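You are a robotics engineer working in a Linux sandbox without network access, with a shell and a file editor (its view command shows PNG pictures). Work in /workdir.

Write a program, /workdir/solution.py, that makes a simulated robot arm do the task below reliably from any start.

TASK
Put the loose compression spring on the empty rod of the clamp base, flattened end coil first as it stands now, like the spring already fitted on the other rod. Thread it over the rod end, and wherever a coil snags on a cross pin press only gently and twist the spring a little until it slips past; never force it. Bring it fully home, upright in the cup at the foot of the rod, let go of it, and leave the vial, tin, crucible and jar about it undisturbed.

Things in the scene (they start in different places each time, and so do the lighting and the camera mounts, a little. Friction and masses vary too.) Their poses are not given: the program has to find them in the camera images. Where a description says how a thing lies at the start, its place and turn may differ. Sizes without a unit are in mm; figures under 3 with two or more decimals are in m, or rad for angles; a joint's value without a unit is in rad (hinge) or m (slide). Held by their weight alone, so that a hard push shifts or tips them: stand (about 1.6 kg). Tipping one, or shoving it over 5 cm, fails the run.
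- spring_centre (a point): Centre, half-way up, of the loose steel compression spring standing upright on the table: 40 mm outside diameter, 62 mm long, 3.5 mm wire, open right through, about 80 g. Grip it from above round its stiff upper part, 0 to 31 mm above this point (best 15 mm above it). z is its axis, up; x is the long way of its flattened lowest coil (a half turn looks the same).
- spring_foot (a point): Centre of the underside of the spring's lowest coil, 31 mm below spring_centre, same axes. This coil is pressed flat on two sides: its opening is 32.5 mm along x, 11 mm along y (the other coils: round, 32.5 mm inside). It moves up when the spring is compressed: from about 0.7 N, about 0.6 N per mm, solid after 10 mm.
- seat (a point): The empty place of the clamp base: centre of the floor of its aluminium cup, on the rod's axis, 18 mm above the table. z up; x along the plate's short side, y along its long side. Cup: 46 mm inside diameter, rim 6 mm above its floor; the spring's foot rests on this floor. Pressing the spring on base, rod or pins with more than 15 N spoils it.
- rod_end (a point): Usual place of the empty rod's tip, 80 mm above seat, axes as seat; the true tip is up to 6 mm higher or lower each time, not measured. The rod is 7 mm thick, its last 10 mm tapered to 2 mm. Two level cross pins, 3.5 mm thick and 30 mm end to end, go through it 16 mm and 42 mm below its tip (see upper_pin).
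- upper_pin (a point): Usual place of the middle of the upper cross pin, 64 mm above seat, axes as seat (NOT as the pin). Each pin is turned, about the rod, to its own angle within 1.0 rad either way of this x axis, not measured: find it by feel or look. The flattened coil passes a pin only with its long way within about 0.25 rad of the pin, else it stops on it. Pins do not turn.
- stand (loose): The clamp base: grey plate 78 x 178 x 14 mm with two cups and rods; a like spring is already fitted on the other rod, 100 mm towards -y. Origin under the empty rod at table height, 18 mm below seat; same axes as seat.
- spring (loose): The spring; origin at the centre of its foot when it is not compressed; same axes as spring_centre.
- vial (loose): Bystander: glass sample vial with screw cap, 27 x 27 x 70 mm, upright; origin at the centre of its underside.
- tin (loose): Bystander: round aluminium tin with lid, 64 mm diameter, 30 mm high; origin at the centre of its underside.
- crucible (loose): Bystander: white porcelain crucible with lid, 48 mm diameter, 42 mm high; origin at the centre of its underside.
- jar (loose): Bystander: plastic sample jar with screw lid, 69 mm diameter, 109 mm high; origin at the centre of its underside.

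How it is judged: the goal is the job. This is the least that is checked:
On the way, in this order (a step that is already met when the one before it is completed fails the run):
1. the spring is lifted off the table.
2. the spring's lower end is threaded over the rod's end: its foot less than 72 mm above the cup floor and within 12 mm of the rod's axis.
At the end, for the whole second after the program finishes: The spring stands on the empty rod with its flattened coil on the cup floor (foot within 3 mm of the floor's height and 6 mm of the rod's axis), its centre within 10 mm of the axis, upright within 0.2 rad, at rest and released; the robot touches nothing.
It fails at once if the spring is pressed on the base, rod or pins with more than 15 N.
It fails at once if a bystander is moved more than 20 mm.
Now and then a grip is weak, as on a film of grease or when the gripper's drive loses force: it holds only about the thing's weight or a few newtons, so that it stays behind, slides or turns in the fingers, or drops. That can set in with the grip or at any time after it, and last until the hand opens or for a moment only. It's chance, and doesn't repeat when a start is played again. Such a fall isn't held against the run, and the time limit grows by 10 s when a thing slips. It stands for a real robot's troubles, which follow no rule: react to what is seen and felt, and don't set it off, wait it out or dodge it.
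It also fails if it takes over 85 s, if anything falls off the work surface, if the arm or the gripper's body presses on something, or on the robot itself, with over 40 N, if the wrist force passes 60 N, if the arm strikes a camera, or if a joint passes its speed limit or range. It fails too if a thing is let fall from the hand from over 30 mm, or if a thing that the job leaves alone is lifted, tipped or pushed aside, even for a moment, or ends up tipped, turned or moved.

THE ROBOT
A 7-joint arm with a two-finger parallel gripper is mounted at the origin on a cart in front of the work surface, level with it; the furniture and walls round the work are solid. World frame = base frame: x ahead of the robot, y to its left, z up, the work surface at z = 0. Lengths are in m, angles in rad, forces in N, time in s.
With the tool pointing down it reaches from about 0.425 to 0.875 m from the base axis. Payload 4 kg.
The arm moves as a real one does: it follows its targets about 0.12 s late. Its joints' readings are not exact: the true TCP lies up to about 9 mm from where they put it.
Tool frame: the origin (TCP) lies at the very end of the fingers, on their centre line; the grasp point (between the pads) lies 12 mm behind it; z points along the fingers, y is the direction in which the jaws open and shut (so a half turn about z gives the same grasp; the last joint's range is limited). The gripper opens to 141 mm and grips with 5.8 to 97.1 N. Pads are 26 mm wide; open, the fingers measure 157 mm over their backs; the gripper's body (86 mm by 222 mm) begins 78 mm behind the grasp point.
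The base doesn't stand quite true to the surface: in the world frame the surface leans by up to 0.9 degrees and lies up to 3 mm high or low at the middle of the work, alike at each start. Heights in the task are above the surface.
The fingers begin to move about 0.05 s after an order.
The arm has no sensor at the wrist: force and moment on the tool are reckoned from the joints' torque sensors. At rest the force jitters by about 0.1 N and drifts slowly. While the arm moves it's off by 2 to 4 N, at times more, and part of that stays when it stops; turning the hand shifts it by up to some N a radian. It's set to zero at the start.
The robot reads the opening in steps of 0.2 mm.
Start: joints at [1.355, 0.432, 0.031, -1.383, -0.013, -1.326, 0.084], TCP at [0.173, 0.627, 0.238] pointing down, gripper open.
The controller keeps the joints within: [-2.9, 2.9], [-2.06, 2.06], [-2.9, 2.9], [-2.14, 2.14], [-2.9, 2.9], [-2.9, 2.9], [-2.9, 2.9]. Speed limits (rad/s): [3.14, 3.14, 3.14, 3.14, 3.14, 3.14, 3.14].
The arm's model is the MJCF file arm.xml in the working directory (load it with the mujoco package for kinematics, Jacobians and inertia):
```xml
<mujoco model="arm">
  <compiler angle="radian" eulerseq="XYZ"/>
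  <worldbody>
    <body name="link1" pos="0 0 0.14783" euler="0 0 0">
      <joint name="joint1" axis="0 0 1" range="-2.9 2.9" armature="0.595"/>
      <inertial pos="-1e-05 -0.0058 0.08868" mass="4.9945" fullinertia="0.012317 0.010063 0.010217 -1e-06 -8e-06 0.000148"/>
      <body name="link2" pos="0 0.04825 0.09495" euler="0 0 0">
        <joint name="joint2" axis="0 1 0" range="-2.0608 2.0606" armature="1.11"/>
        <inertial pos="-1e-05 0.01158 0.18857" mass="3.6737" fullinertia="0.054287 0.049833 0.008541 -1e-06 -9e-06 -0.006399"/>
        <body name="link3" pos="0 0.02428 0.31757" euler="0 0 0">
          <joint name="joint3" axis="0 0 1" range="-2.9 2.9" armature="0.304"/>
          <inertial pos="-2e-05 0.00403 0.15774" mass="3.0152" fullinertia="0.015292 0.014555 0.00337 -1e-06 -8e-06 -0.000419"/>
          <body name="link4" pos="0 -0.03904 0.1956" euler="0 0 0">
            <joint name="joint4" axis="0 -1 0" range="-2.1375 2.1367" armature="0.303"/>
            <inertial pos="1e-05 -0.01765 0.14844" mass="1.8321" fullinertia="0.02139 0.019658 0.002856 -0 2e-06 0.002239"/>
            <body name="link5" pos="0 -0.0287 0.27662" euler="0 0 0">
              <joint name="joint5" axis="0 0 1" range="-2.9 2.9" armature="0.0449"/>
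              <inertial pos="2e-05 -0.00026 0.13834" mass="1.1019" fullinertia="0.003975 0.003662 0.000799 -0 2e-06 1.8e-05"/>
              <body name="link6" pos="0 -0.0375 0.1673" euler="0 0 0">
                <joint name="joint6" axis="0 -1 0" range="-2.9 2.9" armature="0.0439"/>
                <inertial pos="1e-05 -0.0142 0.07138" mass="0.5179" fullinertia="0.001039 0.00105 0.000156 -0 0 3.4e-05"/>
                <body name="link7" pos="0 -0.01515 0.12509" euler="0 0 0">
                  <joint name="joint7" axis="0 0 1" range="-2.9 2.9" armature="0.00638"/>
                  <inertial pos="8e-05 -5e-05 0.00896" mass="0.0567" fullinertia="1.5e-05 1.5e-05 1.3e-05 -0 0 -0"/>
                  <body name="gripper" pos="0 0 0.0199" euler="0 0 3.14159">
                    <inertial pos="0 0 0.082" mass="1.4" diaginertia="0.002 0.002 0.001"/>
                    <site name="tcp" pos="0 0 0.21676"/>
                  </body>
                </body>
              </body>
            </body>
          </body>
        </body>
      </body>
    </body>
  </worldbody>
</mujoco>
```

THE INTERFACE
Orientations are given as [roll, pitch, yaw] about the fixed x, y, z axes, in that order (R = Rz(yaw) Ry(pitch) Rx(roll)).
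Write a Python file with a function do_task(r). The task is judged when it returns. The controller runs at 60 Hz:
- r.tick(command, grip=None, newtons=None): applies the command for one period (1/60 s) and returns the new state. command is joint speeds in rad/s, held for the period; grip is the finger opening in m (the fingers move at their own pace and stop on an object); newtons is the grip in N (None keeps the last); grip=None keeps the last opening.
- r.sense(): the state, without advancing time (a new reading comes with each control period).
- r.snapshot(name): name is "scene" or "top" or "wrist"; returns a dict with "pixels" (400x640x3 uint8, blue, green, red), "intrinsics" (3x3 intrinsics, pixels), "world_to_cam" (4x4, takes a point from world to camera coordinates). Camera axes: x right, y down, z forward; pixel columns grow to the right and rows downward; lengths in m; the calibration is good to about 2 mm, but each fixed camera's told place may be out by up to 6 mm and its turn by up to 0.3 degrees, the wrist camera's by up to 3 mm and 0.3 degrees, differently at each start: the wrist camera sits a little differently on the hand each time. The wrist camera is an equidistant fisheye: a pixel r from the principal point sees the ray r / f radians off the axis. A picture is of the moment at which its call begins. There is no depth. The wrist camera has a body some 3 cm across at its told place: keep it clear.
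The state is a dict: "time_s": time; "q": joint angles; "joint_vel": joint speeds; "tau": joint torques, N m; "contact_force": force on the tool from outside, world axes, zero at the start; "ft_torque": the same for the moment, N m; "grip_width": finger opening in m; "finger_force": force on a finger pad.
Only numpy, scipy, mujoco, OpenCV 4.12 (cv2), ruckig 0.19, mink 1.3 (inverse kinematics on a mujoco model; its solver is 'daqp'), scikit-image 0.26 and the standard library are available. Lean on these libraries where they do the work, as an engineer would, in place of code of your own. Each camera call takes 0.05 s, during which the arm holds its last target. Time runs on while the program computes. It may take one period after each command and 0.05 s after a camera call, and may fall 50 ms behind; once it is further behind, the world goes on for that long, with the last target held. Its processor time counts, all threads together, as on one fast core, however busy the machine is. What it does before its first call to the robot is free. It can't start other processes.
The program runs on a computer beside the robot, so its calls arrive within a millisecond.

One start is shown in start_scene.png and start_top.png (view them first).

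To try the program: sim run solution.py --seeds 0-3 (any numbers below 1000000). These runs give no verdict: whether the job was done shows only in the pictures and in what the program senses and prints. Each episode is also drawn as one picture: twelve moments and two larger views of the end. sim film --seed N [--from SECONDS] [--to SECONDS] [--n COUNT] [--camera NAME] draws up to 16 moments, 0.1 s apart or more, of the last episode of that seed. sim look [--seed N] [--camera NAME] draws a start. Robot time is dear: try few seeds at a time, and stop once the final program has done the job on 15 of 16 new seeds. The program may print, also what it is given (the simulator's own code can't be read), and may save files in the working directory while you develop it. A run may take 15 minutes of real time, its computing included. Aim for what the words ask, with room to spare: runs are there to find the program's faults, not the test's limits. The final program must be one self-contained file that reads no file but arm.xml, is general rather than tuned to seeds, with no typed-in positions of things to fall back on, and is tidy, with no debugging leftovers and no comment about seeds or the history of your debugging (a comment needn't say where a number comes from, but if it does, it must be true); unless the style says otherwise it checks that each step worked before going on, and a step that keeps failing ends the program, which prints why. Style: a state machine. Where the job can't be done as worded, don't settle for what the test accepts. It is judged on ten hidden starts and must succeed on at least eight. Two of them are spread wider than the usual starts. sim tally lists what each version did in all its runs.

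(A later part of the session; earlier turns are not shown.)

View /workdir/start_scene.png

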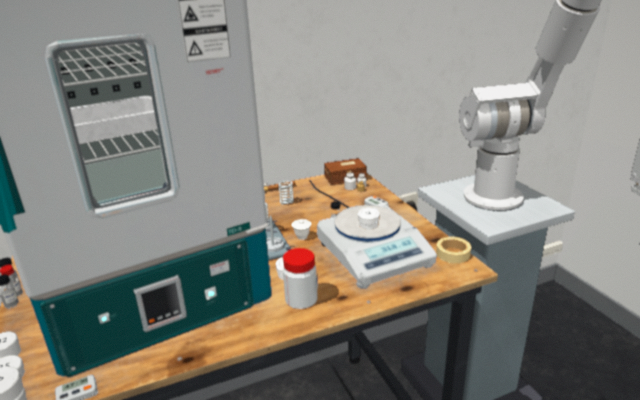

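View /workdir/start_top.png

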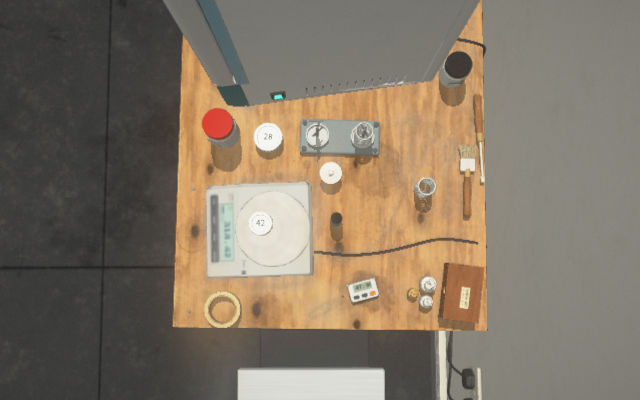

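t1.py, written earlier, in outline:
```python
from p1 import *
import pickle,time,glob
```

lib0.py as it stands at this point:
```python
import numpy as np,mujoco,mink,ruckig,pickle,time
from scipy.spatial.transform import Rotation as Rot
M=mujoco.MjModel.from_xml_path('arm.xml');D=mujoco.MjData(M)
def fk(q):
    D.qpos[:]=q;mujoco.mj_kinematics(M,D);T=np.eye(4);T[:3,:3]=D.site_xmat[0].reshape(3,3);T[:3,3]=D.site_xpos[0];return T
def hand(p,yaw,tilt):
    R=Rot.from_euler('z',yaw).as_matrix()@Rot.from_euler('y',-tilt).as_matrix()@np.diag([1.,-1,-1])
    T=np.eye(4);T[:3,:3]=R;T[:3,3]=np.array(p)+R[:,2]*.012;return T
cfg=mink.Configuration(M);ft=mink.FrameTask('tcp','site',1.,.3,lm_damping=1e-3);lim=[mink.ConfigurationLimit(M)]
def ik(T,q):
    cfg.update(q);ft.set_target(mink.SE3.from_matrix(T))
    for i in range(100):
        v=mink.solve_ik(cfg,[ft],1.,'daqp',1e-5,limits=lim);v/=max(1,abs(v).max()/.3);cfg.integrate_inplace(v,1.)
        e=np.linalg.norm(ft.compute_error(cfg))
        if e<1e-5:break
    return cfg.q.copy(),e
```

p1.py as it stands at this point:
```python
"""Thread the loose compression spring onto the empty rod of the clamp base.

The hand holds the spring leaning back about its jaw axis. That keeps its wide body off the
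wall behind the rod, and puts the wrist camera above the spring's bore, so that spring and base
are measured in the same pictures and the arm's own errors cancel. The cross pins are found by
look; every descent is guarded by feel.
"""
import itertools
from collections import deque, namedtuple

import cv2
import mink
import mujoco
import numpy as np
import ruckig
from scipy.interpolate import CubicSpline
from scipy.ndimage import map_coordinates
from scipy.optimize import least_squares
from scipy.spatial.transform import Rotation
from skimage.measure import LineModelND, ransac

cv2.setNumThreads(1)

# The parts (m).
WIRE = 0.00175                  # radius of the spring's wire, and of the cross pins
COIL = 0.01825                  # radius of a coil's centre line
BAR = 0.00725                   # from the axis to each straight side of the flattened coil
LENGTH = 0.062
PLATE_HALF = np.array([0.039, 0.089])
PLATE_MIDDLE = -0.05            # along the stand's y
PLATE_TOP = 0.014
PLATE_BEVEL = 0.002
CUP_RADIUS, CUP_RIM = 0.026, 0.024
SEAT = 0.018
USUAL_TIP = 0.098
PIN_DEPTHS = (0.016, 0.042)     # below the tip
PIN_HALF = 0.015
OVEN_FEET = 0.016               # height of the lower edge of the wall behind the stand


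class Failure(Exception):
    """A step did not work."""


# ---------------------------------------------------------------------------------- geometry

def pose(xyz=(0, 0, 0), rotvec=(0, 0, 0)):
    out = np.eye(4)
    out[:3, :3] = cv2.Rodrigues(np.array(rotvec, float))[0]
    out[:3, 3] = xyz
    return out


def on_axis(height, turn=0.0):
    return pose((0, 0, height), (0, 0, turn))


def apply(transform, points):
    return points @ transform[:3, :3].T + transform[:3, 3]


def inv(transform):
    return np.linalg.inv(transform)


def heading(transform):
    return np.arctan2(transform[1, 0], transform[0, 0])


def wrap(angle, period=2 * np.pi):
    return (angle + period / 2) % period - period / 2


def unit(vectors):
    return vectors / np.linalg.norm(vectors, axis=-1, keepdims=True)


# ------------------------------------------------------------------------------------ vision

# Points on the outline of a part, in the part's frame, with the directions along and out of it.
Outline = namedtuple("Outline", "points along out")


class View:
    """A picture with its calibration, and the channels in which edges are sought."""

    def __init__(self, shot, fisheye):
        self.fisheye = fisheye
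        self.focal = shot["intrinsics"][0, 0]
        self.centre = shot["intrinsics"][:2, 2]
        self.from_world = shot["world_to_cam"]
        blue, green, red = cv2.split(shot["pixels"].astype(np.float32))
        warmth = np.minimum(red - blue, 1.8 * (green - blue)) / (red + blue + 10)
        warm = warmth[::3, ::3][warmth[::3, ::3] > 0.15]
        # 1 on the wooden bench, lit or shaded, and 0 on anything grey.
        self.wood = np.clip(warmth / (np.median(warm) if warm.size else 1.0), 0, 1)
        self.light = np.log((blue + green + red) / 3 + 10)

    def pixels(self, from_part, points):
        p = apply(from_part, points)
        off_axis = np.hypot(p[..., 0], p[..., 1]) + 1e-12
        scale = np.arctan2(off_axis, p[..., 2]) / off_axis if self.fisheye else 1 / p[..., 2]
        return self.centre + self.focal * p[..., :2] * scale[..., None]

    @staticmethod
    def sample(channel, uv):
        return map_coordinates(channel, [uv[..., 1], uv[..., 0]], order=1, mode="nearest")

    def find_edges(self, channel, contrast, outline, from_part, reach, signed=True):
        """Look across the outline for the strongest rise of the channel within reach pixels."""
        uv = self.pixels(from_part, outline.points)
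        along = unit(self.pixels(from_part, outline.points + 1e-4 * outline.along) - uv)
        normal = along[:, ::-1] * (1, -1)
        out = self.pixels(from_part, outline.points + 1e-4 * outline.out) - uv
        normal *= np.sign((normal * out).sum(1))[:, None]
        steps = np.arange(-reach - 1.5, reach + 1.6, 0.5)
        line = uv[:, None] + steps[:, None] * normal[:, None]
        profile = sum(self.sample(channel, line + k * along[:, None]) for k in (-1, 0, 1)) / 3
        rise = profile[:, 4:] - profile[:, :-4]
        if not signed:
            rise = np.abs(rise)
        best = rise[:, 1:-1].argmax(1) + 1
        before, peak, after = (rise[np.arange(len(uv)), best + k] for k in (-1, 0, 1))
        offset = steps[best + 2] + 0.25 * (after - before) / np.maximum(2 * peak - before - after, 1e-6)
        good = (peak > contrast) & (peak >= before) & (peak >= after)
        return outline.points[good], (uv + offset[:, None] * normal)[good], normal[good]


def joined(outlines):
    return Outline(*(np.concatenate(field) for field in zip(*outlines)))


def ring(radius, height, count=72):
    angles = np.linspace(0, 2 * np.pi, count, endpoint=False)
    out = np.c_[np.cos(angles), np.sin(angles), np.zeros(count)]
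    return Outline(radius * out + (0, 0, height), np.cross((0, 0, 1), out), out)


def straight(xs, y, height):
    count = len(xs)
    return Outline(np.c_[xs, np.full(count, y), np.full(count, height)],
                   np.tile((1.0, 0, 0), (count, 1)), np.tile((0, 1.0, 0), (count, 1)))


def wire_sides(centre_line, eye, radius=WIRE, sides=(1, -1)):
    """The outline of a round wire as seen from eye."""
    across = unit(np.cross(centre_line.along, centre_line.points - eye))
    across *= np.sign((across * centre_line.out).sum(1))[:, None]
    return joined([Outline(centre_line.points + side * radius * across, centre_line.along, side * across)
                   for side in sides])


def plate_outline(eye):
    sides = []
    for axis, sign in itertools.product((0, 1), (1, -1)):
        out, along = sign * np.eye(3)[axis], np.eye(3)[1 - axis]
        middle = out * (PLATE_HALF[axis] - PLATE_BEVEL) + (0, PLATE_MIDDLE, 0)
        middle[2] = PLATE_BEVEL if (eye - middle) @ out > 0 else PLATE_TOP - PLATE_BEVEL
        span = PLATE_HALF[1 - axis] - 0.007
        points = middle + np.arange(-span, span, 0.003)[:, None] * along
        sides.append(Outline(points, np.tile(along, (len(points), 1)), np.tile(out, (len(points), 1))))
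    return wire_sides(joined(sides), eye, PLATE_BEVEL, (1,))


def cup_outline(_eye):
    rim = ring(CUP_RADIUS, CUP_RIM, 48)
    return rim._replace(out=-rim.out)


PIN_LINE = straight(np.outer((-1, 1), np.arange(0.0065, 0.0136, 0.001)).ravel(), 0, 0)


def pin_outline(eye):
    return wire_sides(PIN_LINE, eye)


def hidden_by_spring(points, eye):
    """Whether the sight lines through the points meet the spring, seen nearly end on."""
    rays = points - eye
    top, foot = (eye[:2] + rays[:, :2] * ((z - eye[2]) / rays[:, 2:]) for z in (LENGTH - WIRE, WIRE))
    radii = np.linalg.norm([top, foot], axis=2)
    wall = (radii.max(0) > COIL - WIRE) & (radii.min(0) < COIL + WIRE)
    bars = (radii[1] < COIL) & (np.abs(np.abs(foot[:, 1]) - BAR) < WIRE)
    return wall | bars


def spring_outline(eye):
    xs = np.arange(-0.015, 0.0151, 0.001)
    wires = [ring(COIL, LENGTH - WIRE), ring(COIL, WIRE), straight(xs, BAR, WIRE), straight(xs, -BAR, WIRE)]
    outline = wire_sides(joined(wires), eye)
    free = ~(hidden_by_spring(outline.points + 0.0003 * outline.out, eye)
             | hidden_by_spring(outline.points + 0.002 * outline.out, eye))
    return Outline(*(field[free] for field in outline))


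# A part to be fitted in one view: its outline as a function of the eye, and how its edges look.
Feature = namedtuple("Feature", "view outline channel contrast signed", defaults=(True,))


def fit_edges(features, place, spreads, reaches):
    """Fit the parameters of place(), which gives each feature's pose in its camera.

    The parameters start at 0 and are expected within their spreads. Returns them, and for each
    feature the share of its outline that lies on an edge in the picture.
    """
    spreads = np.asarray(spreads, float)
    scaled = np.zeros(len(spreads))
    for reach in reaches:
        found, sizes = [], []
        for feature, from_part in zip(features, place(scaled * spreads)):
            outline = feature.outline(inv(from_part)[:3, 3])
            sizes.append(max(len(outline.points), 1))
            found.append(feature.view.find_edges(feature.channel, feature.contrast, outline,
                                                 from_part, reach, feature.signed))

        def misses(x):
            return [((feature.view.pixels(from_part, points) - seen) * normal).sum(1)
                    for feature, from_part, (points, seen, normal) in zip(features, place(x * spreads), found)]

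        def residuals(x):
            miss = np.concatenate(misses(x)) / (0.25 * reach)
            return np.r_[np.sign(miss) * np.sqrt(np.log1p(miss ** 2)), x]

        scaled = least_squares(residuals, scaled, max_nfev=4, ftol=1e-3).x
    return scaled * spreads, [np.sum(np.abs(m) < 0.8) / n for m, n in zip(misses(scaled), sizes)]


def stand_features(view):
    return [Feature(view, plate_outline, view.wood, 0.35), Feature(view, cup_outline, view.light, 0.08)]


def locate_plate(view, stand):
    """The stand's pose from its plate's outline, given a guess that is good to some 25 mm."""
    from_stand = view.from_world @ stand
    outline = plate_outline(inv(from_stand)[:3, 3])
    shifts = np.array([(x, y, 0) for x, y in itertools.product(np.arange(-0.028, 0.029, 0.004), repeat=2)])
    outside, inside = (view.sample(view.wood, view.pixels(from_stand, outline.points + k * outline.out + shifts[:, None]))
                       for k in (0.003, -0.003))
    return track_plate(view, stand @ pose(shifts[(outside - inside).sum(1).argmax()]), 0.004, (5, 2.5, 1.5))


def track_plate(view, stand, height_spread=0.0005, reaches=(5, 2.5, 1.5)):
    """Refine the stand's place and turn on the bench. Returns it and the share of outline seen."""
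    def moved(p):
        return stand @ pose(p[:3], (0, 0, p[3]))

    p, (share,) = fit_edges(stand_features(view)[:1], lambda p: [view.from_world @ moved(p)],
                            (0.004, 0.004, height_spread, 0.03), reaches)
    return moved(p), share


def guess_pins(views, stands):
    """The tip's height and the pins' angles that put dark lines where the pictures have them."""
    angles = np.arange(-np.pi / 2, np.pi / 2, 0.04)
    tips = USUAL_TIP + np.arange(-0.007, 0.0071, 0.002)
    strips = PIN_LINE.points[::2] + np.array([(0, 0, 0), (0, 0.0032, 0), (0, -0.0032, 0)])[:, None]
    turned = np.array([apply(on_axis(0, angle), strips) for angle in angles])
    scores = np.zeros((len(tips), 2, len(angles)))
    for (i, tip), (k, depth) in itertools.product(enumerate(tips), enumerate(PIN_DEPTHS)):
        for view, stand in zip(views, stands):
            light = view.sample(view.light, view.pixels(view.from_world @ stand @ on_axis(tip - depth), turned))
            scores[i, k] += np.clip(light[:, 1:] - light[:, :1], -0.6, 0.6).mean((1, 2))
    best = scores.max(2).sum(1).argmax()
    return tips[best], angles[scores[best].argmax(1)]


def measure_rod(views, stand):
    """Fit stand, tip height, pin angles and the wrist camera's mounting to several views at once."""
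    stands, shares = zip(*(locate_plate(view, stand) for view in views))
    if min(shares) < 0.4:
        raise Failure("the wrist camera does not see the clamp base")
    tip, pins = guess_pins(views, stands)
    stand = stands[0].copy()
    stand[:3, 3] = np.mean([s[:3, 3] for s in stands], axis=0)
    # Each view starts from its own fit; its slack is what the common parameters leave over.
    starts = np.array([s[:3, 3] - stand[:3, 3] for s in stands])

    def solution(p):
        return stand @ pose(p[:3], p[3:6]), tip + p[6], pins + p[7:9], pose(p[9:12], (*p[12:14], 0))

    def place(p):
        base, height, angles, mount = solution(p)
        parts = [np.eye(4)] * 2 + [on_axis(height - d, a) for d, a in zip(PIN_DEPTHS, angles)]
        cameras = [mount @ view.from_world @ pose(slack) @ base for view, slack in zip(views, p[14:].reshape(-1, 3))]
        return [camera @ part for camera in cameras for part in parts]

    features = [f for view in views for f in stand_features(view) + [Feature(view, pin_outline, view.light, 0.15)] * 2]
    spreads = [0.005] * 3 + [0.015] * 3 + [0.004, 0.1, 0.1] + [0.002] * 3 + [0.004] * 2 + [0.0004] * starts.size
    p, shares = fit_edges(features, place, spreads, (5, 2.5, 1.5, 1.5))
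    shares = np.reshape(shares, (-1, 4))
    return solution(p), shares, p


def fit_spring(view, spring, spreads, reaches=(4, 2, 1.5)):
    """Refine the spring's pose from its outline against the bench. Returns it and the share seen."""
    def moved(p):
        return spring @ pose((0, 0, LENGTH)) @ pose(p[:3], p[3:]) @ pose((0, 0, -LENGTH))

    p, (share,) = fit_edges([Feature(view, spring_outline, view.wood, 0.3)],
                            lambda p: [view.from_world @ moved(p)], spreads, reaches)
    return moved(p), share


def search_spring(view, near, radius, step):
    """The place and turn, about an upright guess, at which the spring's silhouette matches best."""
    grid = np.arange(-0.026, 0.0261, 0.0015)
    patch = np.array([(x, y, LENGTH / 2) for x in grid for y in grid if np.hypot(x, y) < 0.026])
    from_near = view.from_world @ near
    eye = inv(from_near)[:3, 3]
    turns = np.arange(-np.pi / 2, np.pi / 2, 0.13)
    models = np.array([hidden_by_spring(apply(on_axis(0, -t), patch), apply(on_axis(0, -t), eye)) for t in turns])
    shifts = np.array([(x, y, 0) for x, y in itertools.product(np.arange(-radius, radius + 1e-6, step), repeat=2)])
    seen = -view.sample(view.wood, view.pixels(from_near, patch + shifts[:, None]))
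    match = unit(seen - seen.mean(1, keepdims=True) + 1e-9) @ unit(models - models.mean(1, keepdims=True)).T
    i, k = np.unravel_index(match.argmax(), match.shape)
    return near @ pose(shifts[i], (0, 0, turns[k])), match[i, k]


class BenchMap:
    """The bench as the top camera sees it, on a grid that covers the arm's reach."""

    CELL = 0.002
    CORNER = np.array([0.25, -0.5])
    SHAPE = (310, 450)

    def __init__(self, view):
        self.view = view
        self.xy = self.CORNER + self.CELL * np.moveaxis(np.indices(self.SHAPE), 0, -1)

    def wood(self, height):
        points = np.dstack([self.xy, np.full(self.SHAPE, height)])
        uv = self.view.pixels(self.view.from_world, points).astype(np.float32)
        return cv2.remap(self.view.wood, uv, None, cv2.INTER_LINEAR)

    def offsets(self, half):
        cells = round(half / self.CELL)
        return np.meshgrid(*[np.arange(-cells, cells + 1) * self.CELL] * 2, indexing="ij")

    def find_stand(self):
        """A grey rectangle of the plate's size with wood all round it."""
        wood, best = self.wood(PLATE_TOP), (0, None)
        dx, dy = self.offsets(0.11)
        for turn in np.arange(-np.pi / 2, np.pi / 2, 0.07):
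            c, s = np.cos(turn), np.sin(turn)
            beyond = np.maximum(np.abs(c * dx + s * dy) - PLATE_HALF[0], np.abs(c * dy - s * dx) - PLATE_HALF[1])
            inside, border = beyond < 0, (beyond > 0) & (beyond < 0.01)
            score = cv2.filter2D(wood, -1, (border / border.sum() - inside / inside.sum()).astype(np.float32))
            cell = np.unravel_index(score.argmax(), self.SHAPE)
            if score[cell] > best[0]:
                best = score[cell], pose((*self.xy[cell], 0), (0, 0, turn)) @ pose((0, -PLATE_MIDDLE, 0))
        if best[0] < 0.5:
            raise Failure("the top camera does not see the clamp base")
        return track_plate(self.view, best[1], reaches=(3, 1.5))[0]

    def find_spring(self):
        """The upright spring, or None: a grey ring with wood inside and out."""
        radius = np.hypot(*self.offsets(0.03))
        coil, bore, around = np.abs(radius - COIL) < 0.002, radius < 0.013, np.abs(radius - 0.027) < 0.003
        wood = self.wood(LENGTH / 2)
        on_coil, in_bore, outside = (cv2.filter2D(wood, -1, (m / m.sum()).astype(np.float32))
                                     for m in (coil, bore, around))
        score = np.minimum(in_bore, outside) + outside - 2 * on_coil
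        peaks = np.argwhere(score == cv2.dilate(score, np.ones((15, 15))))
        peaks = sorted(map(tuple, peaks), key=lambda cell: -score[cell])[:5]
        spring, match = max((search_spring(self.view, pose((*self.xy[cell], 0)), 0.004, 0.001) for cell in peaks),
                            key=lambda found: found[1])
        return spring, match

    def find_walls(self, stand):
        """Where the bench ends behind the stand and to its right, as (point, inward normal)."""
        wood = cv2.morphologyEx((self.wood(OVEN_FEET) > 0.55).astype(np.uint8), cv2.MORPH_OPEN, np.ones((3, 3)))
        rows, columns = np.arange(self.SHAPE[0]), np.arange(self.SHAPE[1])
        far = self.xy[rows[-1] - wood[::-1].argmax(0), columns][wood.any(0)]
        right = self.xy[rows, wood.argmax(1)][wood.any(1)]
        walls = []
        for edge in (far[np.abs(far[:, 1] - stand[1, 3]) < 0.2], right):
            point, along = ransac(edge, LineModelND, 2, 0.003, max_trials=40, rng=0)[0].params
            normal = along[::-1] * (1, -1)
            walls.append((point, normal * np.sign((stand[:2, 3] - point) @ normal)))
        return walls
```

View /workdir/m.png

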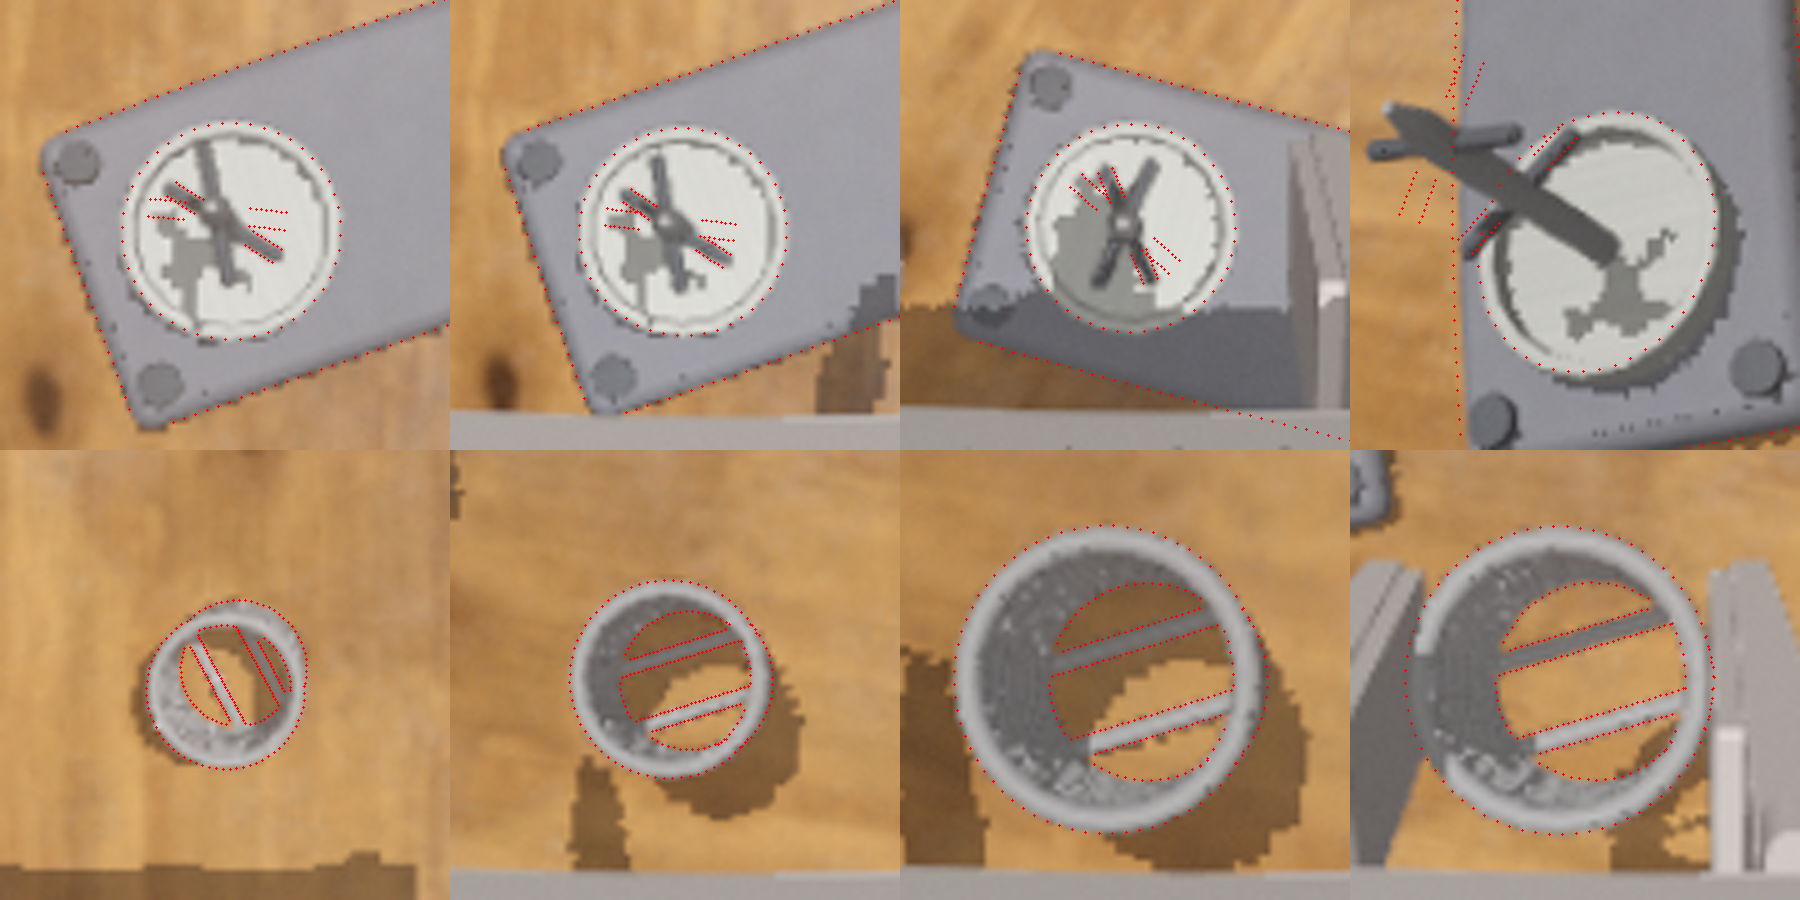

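```bash
cd /workdir; python - <<'E'
s=open('p1.py').read()
s=s.replace("""            point, along = ransac(edge, LineModelND, 2, 0.003, max_trials=40, rng=0)[0].params
            normal = along[::-1] * (1, -1)
            walls.append((point, normal * np.sign((stand[:2, 3] - point) @ normal)))""","""            line, _ = ransac(edge, LineModelND, 2, 0.003, max_trials=40, rng=0)
            normal = line.direction[::-1] * (1, -1)
            walls.append((line.origin, normal * np.sign((stand[:2, 3] - line.origin) @ normal)))""")
open('p1.py','w').write(s)
E
cat > t2.py <<'E'
from t1 import *
import lib0
b=BenchMap(View(sh[0],False));st=b.find_stand()
w=[s for s in sh if s['n']=='wrist'];V=[View(s,True) for s in w]
st[2,3]=-.008
S=[locate_plate(v,st) for v in V]
for s,(x,sh_) in zip(w,S):
    he=inv(lib0.fk(s['s']['q']))@inv(s['world_to_cam'])
    print(x[:3,3]*1e3,round(heading(x),4),round(sh_,2),he[:3,3]*1e3,he[:3,2],s['s']['q'].round(2))
he=inv(lib0.fk(w[0]['s']['q']))@inv(w[0]['world_to_cam'])
for name,qs,useq in(('mount',1e-6,0),('offs',.006,0),('offs,target',.006,1)):
  def place(p):
    base=st@pose(p[:3],p[3:6]);out=[]
    for s,sl in zip(w,p[19:].reshape(-1,3)):
        q=s['qt'] if useq else s['s']['q']
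        T=pose(p[6:9],p[9:12])@inv(lib0.fk(q+p[12:19])@he)@pose(sl)@base
        out+=[T,T]
    return out
  f=[x for v in V for x in stand_features(v)]
  p,shs=fit_edges(f,place,[.005]*3+[.015]*3+[.002]*3+[.004]*3+[qs]*7+[.0006]*33,(8,5,2.5,1.5,1.5))
  print(name,p[:6],p[6:12],p[12:19],(p[19:].reshape(-1,3)*1e3).round(2).T,np.round(shs,2),sep='\n')
E
OMP_NUM_THREADS=1 python t2.py
```

```text
[ 634.0072 -140.6805  -12.1412] 0.3364 0.92 [  75.2923   15.1265 -196.4943] [-0.2419  0.0003  0.9703] [-0.06  0.18 -0.05 -1.73  0.01 -1.23 -0.12]
[ 634.6464 -140.7432  -10.8494] 0.3365 0.92 [  75.1679   15.2657 -196.5348] [-0.2418  0.0004  0.9703] [-0.13  0.36 -0.06 -1.71  0.02 -1.07 -0.2 ]
[ 634.9131 -141.0939  -11.3753] 0.3369 0.89 [  75.3128   14.8538 -196.4958] [-0.2418  0.0005  0.9703] [-0.16  0.31 -0.04 -1.84  0.14 -0.62 -0.29]
[ 635.1326 -141.8492   -9.5357] 0.3389 0.67 [  75.5406   14.6266 -196.4289] [-0.2416  0.0003  0.9704] [-0.47  0.35  0.2  -1.74  0.31 -0.83 -1.07]
[ 634.9111 -141.714   -11.8105] 0.3377 0.84 [  75.3064   14.8807 -196.4946] [-0.2418  0.0005  0.9703] [-0.27  0.23  0.1  -1.92  0.24 -0.65 -0.63]
[ 639.8342 -143.5034  -17.7358] 0.3303 0.84 [  75.291    14.8649 -196.4948] [-0.2419  0.0005  0.9703] [ 0.68  0.45 -0.67 -1.85 -0.14 -0.89  1.56]
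[ 641.9879 -144.72    -17.6533] 0.3271 0.81 [  75.3441   14.8171 -196.59  ] [-0.2419  0.0003  0.9703] [ 0.62  0.61 -0.6  -1.94 -0.09 -0.65  1.59]
[ 642.0408 -144.7541  -17.7644] 0.3272 0.81 [  75.2879   14.8488 -196.5079] [-0.2419  0.0005  0.9703] [ 0.62  0.61 -0.6  -1.94 -0.09 -0.65  1.59]
[ 639.4976 -143.2504  -17.6062] 0.3314 0.84 [  75.268    14.8613 -196.4621] [-0.2419  0.0006  0.9703] [ 0.69  0.43 -0.68 -1.82 -0.15 -0.94  1.56]
[ 634.728  -140.6995  -11.2223] 0.338 0.75 [  75.4038   14.4427 -196.4593] [-0.2418  0.0004  0.9703] [-0.09  0.3  -0.13 -1.8   0.18 -0.67 -0.32]
[ 635.1879 -141.8583   -7.8152] 0.3374 0.47 [  75.2806   14.9199 -196.5513] [-0.2417  0.0006  0.9704] [-0.36  0.34  0.07 -1.74  0.34 -0.81 -1.  ]
mount
[-0.0005 -0.0017  0.001   0.0274  0.0516  0.0075]
[-0.005   0.0012  0.0029  0.0031  0.0061 -0.006 ]
[-0.  0. -0.  0. -0.  0.  0.]
[[-1.05  0.26 -0.67  1.04 -0.21 -0.03  0.32  0.47 -0.05 -0.97  0.87]
 [ 0.17  0.02  0.41 -0.41 -0.37  0.48 -1.02 -1.07  0.77  0.55  0.45]
 [-0.83  0.73  0.34  1.6   0.43 -1.24 -0.79 -0.73 -1.12  0.32  1.32]]
[0.91 0.96 0.92 1.   0.88 1.   0.67 0.96 0.84 0.81 0.91 0.73 0.88 0.48 0.88 0.5  0.9  0.73 0.75 0.35 0.51 0.33]
offs
[ 0.0024 -0.0098  0.0015  0.0083  0.0403  0.0063]
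[-0.0032  0.0044  0.0002  0.0041 -0.0002 -0.0013]
[ 0.0057 -0.0035 -0.0096 -0.0016 -0.007   0.0096  0.0044]
[[-0.4  -0.05 -0.33  0.22  0.08 -0.1   0.61  0.72 -0.17 -0.64  0.14]
 [-0.81 -0.1   0.1   0.16  0.07  0.2  -0.06 -0.09  0.28 -0.27  0.41]
 [-1.03 -0.23  0.5   0.54  0.82 -0.97  0.02  0.14 -0.94  0.54  0.63]]
[0.92 0.96 0.92 1.   0.87 1.   0.67 0.98 0.84 0.79 0.91 0.83 0.88 0.52 0.88 0.48 0.9  0.85 0.75 0.35 0.5  0.35]
offs,target
[ 0.0019 -0.0085 -0.0002  0.009   0.0432  0.0051]
[-0.0022  0.0043  0.0006  0.0029 -0.0031 -0.0003]
[ 0.005  -0.005  -0.0155 -0.0007 -0.0008  0.0068 -0.0002]
[[-0.94  0.39  0.09 -0.53  0.64 -0.44  0.54  0.7  -0.5  -0.41  0.52]
 [-1.64  0.88  1.42 -2.56  1.57  0.56 -0.49 -0.57  0.62 -0.53  0.64]
 [-1.13 -0.37  0.39  0.43  0.75 -1.05  0.17  0.41 -0.97  0.53  0.84]]
[0.92 0.96 0.92 1.   0.88 1.   0.68 0.98 0.84 0.79 0.91 0.85 0.88 0.5  0.88 0.48 0.9  0.88 0.75 0.31 0.5  0.35]
```

```bash
cd /workdir; cat > t2.py <<'E'
from t1 import *
import lib0,p1
b=BenchMap(View(sh[0],False));st=b.find_stand()
w=[s for s in sh if s['n']=='wrist'];V=[View(s,True) for s in w]
ts=np.array([l[1]['time_s'] for l in log])
for s in w:
    i=np.searchsorted(ts,s['s']['time_s']-.04)-1
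    q=log[i][1]['q'];he=inv(lib0.fk(q))@inv(s['world_to_cam']);print(he[:3,3]*1e3,(s['s']['q']-q)*1e3);s['q']=q
st=st@pose((0,0,-.008),(0,0,.01))
he=inv(lib0.fk(w[0]['q']))@inv(w[0]['world_to_cam'])
def run(label,fs=1.):
  for v,s in zip(V,w):v.focal=s['intrinsics'][0,0]*fs
  def place(p):
    base=st@pose(p[:3],p[3:6]);out=[]
    for s,sl in zip(w[:9],p[22:].reshape(-1,3)):
        T=pose(p[6:9],p[9:12])@inv(lib0.fk(s['q']+p[12:19])@he)@pose(sl)@base
        out+=[T,T,T@on_axis(.097+p[19]-.016,-.12+p[20]),T@on_axis(.097+p[19]-.042,.65+p[21])]
    return out
  f=[x for v in V[:9] for x in stand_features(v)+[Feature(v,pin_outline,v.light,.15)]*2]
  p,shs=fit_edges(f,place,[.005]*3+[.015]*3+[.002]*3+[.004]*3+[.005]*7+[.004,.1,.1]+[.0004]*27,(8,5,2.5,1.5,1.5))
  print(label,p[:6],p[6:12],p[12:19],p[19:22],(p[22:].reshape(-1,3)*1e3).round(2).T,np.reshape(shs,(-1,4)).mean(0),sep='\n')
  for k,(ff,T) in enumerate(zip(f,place(p))):
    if k%4>1:continue
    o=ff.outline(inv(T)[:3,3]);pts,seen,n=ff.view.find_edges(ff.channel,ff.contrast,o,T,2)
    m=-((ff.view.pixels(T,pts)-seen)*n).sum(1)
    if k%4==0:print(k//4,(inv(T)[:3,3]*1e3).round(),np.array([np.median(m[c]) if c.any() else 9 for c in(pts[:,0]>.036,pts[:,0]<-.036,pts[:,1]>.036,pts[:,1]<-.136)]).round(2),end=' ')
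    else:print('cup',np.median(m).round(2))
  return place(p)
P=run('base')
ims=[]
for i in(1,2,5,6):
  T=P[4*i:4*i+4];ims.append(draw(w[i],V[i],list(zip([plate_outline,cup_outline,pin_outline,pin_outline],T)),V[i].pixels(T[0],np.array([0,-.03,.02])),75,6))
cv2.imwrite('m.png',np.vstack([np.hstack(ims[:2]),np.hstack(ims[2:])]))
E
OMP_NUM_THREADS=1 python t2.py
```

View /workdir/m.png

```text
[  75.2993   14.8522 -196.5034] [ 0.8748 -0.0297 -0.435  -0.0445  0.002   0.0291  0.0034]
[  75.3001   14.8517 -196.5026] [ 0.6716  0.0757 -0.0013  0.0257 -0.0041  0.047  -0.0006]
[  75.2981   14.8541 -196.5024] [-0.0058 -0.0276  0.0018 -0.0374  0.0063  0.0124  0.0025]
[  75.2974   14.8539 -196.5028] [-0.384   0.036  -0.1081  0.0337 -0.2946 -0.029  -0.0012]
[  75.2996   14.8504 -196.5023] [ 0.0458 -0.0323 -0.0328 -0.0379 -0.0013  0.0186 -0.1836]
[  75.2981   14.852  -196.5034] [ 0.0006  0.0287 -0.0165  0.0434 -0.0101 -0.0334 -0.002 ]
[  75.299    14.8524 -196.5039] [-0.0206  0.1695  0.0563 -0.0835  0.0023 -0.0078  0.0001]
[  75.2974   14.8525 -196.5029] [-0.0158  0.0073 -0.0074 -0.0002  0.0013  0.0053  0.0017]
[  75.2982   14.8527 -196.5032] [ 0.015  -0.0618 -0.0357  0.0481 -0.0317 -0.0016 -0.0066]
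[  75.297    14.8527 -196.5034] [-0.5302 -0.0043 -0.1039 -0.0155 -0.0562  0.0012  0.1747]
[  75.2984   14.8527 -196.5034] [ 0.2232  0.0471 -0.1391  0.0091 -0.0715 -0.1136 -0.0687]
base
[ 0.0006 -0.0084  0.0005  0.01    0.0219 -0.0013]
[-0.0035  0.002   0.0018 -0.0009 -0.0006 -0.0002]
[ 0.0045  0.0008 -0.0091 -0.0015 -0.0043  0.0074  0.0015]
[-0.0006 -0.031  -0.0032]
[[-0.05 -0.19 -0.82  0.54  0.01 -0.43  0.75  0.83 -0.61]
 [-0.29  0.03 -0.08  0.62 -0.21  0.13 -0.21 -0.19  0.16]
 [-0.29  0.24  0.31  0.45  0.39 -0.6   0.1  -0.08 -0.51]]
[0.8528 0.8634 0.7986 0.9167]
0 [-59.  52. 446.] [-0.11 -0.03  0.08 -0.16] cup -0.16
1 [-26.  -9. 357.] [-0.    0.01 -0.04  0.05] cup -0.09
2 [-16. -13. 373.] [-0.02  0.02  0.02  0.03] cup -0.12
3 [ -4.  -9. 372.] [ 0.02 -0.    0.03 -0.02] cup -0.16
4 [-27.  49. 371.] [-0.03  0.05  0.3  -0.23] cup -0.18
5 [-117.   94.  371.] [-0.27 -0.14 -0.01  0.62] cup -0.46
6 [-115.   94.  261.] [-0.14 -0.28  0.13  1.1 ] cup -0.66
7 [-115.   94.  261.] [-0.14 -0.23  0.09  1.22] cup -0.67
8 [-118.   95.  391.] [-0.25 -0.17  0.    0.51] cup -0.45
```

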